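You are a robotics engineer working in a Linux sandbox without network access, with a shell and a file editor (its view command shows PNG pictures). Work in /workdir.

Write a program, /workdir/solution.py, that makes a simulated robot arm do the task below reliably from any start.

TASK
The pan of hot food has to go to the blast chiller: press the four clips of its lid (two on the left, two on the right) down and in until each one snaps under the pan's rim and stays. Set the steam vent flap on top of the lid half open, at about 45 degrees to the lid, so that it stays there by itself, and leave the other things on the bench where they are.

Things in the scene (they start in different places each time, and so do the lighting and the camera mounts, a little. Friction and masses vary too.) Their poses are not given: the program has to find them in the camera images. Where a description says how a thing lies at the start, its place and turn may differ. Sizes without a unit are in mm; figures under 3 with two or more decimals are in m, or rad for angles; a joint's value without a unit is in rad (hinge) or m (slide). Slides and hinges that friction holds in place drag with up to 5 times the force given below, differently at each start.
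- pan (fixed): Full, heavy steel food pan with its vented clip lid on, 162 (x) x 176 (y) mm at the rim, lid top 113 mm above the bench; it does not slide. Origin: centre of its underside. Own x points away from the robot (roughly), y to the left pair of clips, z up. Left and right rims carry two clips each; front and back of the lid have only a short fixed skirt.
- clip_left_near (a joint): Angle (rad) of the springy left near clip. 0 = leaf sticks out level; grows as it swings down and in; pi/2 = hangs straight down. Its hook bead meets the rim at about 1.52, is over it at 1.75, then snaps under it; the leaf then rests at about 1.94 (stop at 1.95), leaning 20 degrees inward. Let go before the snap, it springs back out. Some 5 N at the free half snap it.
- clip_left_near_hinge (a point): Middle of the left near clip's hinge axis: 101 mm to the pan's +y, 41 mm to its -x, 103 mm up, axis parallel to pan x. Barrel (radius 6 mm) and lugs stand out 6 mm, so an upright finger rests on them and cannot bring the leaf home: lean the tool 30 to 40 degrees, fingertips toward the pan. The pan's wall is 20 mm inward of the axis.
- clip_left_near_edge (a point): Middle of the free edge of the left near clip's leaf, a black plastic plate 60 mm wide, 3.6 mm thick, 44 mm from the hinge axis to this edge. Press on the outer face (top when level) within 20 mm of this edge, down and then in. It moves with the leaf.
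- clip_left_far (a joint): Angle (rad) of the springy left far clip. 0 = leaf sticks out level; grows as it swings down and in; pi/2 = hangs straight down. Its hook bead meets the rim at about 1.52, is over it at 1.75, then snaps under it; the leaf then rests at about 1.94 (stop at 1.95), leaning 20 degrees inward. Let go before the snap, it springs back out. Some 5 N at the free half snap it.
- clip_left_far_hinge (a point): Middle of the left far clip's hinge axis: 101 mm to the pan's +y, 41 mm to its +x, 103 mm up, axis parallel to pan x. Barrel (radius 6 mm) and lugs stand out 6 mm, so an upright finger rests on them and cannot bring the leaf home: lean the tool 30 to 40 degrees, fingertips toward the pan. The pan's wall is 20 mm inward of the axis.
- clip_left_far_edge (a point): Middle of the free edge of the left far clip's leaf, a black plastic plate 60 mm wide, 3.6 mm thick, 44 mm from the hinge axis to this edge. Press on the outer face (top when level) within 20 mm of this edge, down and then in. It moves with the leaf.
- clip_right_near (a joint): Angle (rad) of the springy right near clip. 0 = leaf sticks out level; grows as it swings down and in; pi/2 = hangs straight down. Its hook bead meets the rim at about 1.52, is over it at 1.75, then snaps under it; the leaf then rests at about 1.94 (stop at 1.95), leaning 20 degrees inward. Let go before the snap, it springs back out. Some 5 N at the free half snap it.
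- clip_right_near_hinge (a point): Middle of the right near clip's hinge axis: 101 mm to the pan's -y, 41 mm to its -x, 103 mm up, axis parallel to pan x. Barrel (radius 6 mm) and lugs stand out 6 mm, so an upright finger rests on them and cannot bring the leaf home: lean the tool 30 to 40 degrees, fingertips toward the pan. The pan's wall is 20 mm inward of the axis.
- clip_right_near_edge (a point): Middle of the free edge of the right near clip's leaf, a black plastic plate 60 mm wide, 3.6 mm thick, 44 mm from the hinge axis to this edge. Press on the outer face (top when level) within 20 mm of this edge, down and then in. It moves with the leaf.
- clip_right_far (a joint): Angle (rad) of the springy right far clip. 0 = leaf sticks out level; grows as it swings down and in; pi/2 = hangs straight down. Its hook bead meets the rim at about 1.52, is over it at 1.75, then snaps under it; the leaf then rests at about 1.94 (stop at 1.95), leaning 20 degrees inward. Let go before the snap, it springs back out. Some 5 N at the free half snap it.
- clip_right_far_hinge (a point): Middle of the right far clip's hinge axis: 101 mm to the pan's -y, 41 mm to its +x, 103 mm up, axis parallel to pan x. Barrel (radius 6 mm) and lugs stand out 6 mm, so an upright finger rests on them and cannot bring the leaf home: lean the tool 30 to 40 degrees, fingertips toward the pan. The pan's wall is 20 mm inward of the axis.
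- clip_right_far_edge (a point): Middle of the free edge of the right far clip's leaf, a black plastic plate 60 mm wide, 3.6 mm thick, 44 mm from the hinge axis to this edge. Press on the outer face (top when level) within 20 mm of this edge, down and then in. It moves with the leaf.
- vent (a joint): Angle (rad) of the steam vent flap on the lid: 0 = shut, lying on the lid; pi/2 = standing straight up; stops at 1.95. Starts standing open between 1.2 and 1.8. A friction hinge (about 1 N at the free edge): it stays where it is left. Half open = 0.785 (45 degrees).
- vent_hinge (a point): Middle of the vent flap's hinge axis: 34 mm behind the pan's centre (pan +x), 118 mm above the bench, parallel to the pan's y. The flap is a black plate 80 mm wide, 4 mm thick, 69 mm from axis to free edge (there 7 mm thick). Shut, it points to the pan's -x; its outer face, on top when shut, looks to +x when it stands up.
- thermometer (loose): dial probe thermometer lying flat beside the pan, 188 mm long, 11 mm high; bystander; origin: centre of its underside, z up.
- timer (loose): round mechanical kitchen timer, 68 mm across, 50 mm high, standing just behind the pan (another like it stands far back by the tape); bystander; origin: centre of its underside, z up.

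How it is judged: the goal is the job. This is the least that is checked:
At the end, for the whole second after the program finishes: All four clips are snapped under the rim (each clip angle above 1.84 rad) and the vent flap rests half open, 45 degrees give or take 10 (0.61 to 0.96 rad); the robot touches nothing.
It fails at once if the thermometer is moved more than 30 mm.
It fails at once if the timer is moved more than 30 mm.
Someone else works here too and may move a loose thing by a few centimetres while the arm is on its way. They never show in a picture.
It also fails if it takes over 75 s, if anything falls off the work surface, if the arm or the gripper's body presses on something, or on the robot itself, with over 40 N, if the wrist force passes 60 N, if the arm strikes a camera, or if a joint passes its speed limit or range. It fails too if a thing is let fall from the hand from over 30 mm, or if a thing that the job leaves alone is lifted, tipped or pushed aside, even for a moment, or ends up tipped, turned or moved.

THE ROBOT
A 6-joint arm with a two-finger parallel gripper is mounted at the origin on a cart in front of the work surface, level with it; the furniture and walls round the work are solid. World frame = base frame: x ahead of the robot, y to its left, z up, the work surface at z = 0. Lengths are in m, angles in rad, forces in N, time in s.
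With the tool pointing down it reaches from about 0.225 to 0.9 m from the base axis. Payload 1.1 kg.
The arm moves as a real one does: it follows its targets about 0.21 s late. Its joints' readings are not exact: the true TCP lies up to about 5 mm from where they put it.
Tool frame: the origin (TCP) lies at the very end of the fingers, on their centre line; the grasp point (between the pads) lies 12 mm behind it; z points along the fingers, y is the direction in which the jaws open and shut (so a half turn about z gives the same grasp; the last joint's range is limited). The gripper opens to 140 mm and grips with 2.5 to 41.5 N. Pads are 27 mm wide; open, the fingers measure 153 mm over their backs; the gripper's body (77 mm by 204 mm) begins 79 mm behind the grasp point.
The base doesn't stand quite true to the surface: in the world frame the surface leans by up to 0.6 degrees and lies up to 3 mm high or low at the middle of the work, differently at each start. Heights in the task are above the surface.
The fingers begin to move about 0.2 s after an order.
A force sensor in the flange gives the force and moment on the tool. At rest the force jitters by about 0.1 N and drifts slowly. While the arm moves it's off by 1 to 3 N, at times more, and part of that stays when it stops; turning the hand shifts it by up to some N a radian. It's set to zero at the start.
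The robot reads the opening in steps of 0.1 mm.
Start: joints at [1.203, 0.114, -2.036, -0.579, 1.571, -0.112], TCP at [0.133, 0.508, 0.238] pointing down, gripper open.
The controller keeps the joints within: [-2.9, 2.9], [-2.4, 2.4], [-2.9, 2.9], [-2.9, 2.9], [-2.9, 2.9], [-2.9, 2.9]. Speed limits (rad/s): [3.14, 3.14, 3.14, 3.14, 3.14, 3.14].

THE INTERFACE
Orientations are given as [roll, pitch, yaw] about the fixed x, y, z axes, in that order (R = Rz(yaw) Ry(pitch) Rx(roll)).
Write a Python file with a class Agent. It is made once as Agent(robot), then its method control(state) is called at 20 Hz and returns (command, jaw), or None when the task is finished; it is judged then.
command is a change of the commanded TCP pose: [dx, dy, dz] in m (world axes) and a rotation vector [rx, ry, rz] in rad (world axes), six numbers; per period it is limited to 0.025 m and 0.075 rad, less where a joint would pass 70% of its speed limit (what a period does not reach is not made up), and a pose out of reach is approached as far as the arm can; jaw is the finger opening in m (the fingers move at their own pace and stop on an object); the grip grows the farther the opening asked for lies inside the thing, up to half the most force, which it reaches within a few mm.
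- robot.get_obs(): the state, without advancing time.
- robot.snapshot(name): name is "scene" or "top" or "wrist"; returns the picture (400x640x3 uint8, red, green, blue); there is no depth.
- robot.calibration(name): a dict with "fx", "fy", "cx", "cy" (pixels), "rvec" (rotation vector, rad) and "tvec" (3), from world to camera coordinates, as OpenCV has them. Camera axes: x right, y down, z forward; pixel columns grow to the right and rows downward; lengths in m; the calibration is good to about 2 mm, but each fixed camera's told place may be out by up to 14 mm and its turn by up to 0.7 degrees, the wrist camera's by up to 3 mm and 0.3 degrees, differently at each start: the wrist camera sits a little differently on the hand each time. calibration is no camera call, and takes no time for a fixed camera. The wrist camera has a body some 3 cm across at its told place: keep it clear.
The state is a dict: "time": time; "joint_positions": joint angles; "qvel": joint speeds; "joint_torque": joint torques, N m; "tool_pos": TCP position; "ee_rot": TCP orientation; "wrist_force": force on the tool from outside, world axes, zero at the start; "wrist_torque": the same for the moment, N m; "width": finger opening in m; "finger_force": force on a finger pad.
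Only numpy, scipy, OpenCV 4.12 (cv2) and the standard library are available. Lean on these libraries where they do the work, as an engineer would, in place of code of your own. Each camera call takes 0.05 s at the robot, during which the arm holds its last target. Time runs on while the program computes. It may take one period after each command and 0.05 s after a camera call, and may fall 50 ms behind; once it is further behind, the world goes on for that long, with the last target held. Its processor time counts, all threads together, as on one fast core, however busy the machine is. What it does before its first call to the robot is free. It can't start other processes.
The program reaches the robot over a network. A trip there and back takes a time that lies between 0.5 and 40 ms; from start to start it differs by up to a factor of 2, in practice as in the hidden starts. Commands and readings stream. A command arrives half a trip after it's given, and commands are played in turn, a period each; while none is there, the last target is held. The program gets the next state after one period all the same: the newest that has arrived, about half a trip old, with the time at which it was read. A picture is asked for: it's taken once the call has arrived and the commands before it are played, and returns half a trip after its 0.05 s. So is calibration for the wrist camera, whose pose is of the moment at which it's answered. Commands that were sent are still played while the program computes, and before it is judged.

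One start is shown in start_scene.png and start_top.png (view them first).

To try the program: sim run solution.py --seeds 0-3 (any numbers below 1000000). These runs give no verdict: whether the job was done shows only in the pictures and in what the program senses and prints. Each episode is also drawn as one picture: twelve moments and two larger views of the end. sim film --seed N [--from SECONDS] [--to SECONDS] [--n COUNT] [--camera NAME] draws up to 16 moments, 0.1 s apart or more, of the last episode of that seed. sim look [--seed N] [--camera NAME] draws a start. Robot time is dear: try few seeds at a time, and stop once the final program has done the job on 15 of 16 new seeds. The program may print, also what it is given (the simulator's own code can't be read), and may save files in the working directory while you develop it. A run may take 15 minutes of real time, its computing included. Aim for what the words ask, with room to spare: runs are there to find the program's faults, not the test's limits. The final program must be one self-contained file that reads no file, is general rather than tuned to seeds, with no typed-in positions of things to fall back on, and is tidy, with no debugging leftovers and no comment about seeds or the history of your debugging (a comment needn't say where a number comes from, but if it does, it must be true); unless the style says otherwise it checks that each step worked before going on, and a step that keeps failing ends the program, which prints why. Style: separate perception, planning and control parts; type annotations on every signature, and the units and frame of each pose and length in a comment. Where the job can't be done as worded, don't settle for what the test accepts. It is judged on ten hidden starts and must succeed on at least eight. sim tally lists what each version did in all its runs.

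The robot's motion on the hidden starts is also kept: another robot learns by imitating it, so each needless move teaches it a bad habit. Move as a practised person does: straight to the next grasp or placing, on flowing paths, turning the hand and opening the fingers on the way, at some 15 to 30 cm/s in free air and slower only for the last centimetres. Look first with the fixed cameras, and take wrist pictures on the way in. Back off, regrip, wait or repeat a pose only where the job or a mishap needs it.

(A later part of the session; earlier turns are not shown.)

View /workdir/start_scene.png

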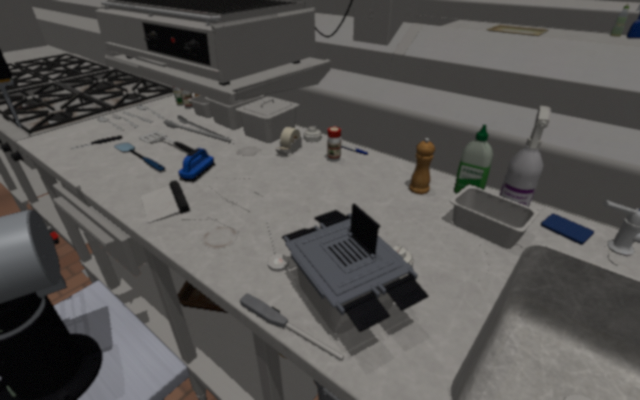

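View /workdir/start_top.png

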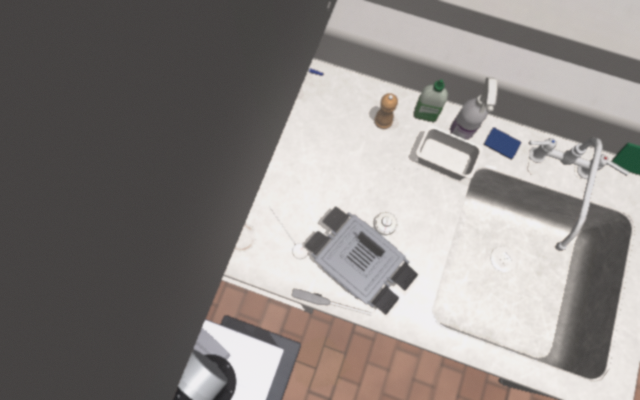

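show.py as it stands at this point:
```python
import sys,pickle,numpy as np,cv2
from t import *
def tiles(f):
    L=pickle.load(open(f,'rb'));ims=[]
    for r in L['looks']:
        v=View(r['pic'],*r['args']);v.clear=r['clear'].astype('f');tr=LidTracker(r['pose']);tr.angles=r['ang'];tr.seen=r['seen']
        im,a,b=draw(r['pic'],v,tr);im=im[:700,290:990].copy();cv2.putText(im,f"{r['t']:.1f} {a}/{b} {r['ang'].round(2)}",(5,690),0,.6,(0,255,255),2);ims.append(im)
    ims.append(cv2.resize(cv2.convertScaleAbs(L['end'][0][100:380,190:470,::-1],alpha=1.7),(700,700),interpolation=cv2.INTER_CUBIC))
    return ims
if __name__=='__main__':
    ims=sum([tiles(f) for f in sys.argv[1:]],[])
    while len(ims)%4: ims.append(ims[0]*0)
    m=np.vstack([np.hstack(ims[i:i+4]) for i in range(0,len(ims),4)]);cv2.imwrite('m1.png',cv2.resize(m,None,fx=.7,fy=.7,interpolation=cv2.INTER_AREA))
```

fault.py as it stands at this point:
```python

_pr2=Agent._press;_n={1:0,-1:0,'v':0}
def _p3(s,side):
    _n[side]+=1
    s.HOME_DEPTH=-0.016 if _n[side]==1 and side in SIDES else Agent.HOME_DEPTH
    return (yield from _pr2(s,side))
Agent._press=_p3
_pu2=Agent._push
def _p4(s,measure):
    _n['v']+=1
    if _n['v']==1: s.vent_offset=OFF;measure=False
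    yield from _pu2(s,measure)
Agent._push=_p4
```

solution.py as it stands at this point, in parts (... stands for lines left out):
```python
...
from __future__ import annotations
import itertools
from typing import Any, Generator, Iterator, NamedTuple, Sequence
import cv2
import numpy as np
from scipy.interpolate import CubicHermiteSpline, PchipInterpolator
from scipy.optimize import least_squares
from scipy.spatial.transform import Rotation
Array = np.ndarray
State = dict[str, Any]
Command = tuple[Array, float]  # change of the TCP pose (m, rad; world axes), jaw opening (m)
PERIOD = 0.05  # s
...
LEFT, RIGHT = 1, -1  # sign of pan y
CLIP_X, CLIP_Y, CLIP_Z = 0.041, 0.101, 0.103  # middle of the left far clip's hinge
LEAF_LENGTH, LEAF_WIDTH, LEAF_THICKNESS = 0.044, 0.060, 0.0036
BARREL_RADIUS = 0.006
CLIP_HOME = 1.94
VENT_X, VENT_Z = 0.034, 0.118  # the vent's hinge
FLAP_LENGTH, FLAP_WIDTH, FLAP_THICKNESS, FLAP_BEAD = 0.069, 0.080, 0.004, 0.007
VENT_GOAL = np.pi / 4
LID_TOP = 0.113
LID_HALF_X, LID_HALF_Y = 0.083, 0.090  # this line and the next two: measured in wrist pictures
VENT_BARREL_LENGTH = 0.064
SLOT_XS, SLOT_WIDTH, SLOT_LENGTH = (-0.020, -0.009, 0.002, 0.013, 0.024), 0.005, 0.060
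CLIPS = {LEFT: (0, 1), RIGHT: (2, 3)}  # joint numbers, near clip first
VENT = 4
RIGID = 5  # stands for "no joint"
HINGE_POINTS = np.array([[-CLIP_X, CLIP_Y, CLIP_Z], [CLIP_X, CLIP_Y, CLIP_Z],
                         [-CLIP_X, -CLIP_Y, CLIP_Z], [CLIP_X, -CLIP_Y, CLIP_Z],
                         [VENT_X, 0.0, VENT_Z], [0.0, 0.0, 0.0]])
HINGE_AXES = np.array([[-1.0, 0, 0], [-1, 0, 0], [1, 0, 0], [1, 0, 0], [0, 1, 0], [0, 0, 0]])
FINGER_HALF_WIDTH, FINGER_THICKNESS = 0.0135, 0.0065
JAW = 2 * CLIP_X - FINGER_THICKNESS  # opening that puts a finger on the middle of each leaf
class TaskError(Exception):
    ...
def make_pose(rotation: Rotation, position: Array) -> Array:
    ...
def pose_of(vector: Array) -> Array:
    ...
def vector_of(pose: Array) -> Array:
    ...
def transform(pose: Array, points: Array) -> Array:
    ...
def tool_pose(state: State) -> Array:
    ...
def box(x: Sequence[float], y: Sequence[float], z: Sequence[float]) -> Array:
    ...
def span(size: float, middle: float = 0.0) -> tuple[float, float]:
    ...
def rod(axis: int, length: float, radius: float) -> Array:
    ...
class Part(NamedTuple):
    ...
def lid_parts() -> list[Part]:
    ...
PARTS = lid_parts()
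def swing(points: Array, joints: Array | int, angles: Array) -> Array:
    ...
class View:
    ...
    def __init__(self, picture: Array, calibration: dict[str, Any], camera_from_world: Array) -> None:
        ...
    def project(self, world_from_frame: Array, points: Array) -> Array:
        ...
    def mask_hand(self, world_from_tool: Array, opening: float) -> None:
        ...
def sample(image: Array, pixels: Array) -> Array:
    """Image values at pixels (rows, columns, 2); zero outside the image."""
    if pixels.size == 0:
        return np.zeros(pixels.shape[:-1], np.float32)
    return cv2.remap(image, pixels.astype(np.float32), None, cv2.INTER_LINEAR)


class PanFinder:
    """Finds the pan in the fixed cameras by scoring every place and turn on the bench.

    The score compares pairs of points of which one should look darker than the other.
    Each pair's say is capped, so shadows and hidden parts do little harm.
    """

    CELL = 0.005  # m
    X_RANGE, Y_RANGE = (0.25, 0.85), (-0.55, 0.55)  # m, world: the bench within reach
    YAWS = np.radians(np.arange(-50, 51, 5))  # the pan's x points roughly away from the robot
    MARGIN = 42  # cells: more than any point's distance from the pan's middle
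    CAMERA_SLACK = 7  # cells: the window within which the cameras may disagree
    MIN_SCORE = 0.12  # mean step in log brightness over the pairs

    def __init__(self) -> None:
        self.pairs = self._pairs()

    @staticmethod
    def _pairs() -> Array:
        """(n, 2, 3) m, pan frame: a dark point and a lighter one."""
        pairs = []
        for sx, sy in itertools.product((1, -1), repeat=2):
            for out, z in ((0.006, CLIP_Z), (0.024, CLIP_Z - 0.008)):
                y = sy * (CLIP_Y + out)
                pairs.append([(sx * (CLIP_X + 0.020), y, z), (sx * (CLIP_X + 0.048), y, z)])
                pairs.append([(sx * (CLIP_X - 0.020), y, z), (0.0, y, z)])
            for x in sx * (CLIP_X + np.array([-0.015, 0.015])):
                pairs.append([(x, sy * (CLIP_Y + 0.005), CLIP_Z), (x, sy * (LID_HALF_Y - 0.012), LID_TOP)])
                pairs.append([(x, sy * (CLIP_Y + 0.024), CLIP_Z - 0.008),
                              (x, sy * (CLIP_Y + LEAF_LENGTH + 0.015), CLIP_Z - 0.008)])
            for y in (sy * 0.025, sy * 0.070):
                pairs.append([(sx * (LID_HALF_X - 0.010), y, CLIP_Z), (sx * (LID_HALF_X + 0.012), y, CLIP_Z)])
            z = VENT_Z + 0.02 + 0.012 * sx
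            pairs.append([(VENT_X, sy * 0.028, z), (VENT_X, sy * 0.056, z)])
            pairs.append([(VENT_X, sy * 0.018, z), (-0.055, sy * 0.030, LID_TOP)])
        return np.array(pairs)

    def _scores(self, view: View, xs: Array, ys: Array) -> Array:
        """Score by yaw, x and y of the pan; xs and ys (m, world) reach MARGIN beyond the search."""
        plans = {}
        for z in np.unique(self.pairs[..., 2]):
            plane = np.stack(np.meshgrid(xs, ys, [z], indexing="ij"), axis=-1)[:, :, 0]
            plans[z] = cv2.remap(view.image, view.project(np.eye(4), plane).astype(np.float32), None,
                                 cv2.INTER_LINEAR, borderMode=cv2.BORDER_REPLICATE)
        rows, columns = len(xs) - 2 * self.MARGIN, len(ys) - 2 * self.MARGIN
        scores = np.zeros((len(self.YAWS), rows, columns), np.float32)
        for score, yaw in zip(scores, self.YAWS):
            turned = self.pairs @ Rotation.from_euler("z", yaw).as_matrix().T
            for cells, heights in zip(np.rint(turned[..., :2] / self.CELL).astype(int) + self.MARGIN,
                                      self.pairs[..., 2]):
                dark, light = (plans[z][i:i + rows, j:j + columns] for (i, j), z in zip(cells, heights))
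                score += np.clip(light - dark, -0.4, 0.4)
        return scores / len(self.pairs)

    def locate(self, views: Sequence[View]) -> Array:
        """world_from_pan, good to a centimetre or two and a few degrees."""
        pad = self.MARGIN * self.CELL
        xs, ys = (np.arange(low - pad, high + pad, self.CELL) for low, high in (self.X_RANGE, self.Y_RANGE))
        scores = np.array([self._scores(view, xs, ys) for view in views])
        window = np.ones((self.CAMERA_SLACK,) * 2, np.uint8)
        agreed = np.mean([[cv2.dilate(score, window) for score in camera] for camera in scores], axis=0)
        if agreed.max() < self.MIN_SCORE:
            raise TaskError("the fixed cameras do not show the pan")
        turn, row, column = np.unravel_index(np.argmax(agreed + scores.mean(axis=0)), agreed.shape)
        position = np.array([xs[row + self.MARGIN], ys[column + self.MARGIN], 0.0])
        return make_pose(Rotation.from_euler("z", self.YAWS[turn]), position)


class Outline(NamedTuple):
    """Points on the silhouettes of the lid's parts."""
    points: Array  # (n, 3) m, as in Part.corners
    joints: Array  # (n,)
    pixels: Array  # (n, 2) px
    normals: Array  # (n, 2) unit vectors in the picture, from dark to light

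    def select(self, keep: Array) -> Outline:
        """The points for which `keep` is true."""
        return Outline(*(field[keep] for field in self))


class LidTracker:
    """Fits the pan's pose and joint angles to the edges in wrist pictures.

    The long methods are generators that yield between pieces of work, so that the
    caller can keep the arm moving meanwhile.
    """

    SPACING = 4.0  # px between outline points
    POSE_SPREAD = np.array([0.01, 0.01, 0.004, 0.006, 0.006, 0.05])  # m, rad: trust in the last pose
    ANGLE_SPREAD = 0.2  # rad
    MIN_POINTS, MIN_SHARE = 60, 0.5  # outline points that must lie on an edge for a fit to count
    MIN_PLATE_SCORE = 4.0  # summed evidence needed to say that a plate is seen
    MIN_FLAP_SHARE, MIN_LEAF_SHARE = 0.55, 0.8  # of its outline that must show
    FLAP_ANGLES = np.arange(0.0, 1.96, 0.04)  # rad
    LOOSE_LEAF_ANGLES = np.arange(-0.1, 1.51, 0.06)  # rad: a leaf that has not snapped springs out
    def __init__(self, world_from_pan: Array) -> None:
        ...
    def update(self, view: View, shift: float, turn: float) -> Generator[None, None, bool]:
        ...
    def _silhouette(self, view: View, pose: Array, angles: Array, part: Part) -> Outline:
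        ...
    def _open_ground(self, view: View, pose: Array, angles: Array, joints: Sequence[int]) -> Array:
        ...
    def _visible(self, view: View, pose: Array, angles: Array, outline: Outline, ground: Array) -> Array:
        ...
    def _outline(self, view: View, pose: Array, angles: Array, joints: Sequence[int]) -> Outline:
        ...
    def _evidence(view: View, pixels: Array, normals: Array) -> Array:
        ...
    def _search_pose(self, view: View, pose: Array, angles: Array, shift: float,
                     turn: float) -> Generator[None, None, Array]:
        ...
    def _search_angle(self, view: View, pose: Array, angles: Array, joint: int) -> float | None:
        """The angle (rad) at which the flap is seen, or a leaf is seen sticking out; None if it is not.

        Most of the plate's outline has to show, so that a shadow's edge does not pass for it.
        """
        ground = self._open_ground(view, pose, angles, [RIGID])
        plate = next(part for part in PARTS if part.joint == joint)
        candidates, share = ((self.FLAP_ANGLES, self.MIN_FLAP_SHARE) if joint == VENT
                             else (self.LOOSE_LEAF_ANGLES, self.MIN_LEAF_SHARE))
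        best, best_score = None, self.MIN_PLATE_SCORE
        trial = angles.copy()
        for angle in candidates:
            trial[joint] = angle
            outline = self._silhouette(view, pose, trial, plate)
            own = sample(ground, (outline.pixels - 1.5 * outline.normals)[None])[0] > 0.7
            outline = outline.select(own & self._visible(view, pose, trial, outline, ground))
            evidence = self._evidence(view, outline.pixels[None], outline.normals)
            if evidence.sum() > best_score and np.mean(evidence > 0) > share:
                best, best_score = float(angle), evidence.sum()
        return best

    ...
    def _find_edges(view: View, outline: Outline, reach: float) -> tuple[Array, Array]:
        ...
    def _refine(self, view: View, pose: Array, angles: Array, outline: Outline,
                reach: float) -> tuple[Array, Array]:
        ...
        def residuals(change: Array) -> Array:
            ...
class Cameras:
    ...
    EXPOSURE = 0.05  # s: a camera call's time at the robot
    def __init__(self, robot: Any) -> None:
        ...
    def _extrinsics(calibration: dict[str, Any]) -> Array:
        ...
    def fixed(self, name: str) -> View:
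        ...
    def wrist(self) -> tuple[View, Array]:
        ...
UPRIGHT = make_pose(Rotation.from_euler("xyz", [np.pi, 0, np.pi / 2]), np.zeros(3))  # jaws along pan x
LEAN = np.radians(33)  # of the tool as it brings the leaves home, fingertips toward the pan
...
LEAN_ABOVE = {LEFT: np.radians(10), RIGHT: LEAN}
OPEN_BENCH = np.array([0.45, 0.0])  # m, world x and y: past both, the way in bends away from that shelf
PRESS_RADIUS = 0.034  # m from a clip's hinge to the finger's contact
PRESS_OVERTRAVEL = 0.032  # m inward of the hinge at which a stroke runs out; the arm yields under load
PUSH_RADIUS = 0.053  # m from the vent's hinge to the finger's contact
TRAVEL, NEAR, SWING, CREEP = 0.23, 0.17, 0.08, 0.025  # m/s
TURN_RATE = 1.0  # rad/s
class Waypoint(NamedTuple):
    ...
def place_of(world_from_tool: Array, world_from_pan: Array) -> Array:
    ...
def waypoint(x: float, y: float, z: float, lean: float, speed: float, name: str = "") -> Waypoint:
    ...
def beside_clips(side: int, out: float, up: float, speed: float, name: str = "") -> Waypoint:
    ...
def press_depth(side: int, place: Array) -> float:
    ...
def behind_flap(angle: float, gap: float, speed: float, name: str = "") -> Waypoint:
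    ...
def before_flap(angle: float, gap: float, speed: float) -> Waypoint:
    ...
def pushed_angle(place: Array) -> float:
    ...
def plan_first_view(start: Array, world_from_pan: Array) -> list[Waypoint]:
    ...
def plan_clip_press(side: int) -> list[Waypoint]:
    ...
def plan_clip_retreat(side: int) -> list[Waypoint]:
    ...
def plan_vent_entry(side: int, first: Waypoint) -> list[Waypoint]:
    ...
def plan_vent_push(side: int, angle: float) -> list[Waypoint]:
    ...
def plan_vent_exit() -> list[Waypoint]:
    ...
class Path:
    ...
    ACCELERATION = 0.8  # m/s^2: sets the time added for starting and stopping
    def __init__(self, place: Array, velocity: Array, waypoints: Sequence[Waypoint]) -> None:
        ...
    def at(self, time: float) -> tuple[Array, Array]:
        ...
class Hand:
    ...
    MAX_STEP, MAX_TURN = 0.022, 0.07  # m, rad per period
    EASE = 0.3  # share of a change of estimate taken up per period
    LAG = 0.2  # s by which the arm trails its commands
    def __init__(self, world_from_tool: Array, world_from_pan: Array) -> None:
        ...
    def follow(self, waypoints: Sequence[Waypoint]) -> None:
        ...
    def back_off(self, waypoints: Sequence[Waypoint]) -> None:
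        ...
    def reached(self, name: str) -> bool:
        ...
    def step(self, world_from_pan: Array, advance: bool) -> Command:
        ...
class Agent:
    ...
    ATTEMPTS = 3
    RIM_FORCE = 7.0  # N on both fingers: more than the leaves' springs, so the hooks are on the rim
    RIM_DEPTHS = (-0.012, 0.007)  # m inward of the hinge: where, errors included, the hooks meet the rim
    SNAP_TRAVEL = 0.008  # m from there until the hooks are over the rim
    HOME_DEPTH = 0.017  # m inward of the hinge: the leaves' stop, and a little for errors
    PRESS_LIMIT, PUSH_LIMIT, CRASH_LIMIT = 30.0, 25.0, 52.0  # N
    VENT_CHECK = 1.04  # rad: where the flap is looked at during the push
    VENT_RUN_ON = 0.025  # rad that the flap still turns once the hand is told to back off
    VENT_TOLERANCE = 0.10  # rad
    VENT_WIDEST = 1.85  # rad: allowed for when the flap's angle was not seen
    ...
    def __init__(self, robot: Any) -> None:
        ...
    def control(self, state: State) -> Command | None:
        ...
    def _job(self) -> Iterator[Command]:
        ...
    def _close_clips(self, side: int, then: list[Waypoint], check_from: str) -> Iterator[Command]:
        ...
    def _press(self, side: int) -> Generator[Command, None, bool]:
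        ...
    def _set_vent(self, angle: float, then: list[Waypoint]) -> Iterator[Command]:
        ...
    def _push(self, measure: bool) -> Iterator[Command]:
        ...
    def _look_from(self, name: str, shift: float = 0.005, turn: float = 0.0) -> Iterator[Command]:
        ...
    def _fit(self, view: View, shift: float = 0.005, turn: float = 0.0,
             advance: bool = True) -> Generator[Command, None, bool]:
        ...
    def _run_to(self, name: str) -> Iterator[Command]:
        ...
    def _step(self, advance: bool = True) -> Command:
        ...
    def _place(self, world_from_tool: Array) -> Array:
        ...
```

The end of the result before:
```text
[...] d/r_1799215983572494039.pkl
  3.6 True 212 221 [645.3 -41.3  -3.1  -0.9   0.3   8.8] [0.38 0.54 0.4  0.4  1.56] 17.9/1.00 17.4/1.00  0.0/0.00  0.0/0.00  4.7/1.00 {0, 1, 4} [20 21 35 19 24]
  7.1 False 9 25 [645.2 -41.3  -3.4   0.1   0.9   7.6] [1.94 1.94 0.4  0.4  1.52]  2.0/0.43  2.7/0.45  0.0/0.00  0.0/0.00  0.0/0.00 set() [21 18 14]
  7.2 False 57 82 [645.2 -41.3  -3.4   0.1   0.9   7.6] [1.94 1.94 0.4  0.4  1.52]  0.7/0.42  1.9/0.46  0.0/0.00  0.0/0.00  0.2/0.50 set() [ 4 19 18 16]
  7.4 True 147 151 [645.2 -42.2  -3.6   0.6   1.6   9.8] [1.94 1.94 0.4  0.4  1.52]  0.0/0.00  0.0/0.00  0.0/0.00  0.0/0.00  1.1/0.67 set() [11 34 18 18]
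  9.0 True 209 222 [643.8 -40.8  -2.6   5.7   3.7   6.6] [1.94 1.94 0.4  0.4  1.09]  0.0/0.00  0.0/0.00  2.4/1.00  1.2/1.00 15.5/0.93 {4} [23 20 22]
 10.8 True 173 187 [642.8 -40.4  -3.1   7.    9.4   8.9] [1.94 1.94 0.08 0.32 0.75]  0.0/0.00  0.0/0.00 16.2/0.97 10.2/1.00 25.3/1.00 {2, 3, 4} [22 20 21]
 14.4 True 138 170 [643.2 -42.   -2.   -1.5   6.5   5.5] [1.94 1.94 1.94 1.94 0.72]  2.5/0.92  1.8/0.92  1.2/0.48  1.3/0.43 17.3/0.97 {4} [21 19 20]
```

```bash
cd /workdir; python - <<'E'
s=open('solution.py').read()
def rep(a,b):
    global s
    assert s.count(a)==1,a
    s=s.replace(a,b)
rep('''    MIN_PLATE_SCORE = 4.0  # summed evidence needed to say that a plate is seen
    MIN_FLAP_SHARE, MIN_LEAF_SHARE = 0.55, 0.8  # of its outline that must show
''','''    FLAP_PROOF, LEAF_PROOF = (4.0, 0.55), (7.0, 0.8)  # to be seen: least evidence, share of outline
''')
rep('''        candidates, share = ((self.FLAP_ANGLES, self.MIN_FLAP_SHARE) if joint == VENT
                             else (self.LOOSE_LEAF_ANGLES, self.MIN_LEAF_SHARE))
        best, best_score = None, self.MIN_PLATE_SCORE
''','''        best_score, share = self.FLAP_PROOF if joint == VENT else self.LEAF_PROOF
        best = None
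''')
rep("for angle in candidates:","for angle in self.FLAP_ANGLES if joint == VENT else self.LOOSE_LEAF_ANGLES:")
rep("-0.1, 1.51, 0.06","-0.1, 1.41, 0.06")
open('solution.py','w').write(s)
f=open('fault.py').read().replace("-0.016","-0.009").replace("measure=False\n    yield from _pu2(s,measure)","measure=False\n    yield from _pu2(s,measure)\n    if _n['v']==1: s.vent_offset=KEEP")
open('fault.py','w').write(f)
E
(cat solution.py dbg_tail.py; echo "SIDES=(1,-1);OFF=0.5;KEEP=.2"; cat fault.py) > f1.py; (cat solution.py dbg_tail.py; echo "SIDES=();OFF=-0.25;KEEP=-.15"; cat fault.py) > f2.py; sim run f1.py --seeds 5; sim run f2.py --seeds 15;  python show.py $(ls d/r_*|tail -2)
```

View /workdir/m1.png

```text
seed 5: ran (23.03 s)
  peaks (forces smoothed over 0.04 s; joint_speed as a share of its limit): {'wrist_N': 23.31, 'joint_speed': 0.24}
  printed:
    coarse [ 615.  -150.     0.     0.     0.  -349.1]
    3.86 True [ 619.5 -156.4   -3.3    2.6    1.3 -363.1] [0.04 0.36 0.4  0.4  1.5 ] {0, 1}
     press 1 t 5.42 pre 2.7 contact -34.3 peak [ 1.   4.1 -3.1] at -8.4 end -8.4 f 4.1 True
    6.82 True [ 618.8 -157.1   -3.1    1.7    1.8 -361.9] [1.15 1.15 0.4  0.4  1.5 ] {0, 1}
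     press 1 t 9.77 pre 5.6 contact -1.0 peak [ 0.9 20.5 -4.2] at 2.6 end 7.2 f 11.1 True
    11.27 True [ 619.3 -156.5   -2.5    5.    -0.1 -360.3] [1.94 1.94 0.4  0.4  1.5 ] set()
     push t 14.02 offset 0.500 angle 1.023 [-1.2  2.2 15. ]
    15.22 True [ 618.7 -156.4   -1.8    9.8    0.9 -363.9] [1.94 1.94 0.23 0.01 0.87] {2, 3, 4}
     press -1 t 16.62 pre 1.6 contact 1.6 peak [ 1.1 -1.7 -0.5] at -17.6 end -7.3 f 1.0 True
    17.82 True [ 618.5 -156.    -0.6    8.5    2.2 -363.9] [1.94 1.94 1.16 1.16 0.83] {2, 3, 4}
     press -1 t 20.18 pre 2.0 contact -3.3 peak [ -8.5 -19.4  10.6] at -0.1 end 9.7 f 1.5 True
    21.52 True [ 617.7 -156.8   -0.     2.8    8.4 -365.6] [1.94 1.94 1.94 1.94 0.83] {4}
    Done: four clips snapped, vent at 47 degrees.
    d/r_1799216096285374381.pkl
seed 5 drawn, picture: /workdir/pics/film_15_5.png
1 run
seed 15: ran (17.29 s)
  peaks (forces smoothed over 0.04 s; joint_speed as a share of its limit): {'wrist_N': 21.81, 'joint_speed': 0.28}
  printed:
    coarse [ 525.     0.     0.     0.     0.  -436.3]
    3.27 True [ 522.2   -2.3   -0.1   -1.5   -1.5 -433.1] [0.39 0.12 0.4  0.4  1.53] {0, 1, 4}
     press 1 t 5.53 pre 2.2 contact -2.3 peak [  3.9  19.4 -10.2] at 0.6 end 5.9 f 6.3 True
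    7.03 True [ 521.7   -1.6    0.4   41.7   -9.9 -431.8] [1.94 1.94 0.4  0.4  1.53] set()
     push t 8.24 offset -0.250 angle 0.789 [5.9 1.2 1.1]
    9.14 True [ 520.2   -2.7   -0.3   18.8   -1.2 -433. ] [1.94 1.94 0.45 0.24 0.99] {2, 3, 4}
     push t 11.15 offset 0.050 angle 0.801 [-0.1 -3.5 10.5]
    12.25 True [ 520.    -3.6    0.2   18.6    1.4 -433.6] [1.94 1.94 0.47 0.25 0.71] {2, 3, 4}
     press -1 t 14.42 pre 2.2 contact 2.5 peak [ -6.5 -18.5   6.3] at 5.2 end 12.1 f 1.0 True
    15.77 True [ 519.3   -3.1    0.7   -3.3    3.2 -435.3] [1.94 1.94 1.94 1.94 0.7 ] {4}
    Done: four clips snapped, vent at 40 degrees.
    d/r_1799216124724020194.pkl
seed 15 drawn, picture: /workdir/pics/film_16_15.png
1 run
```

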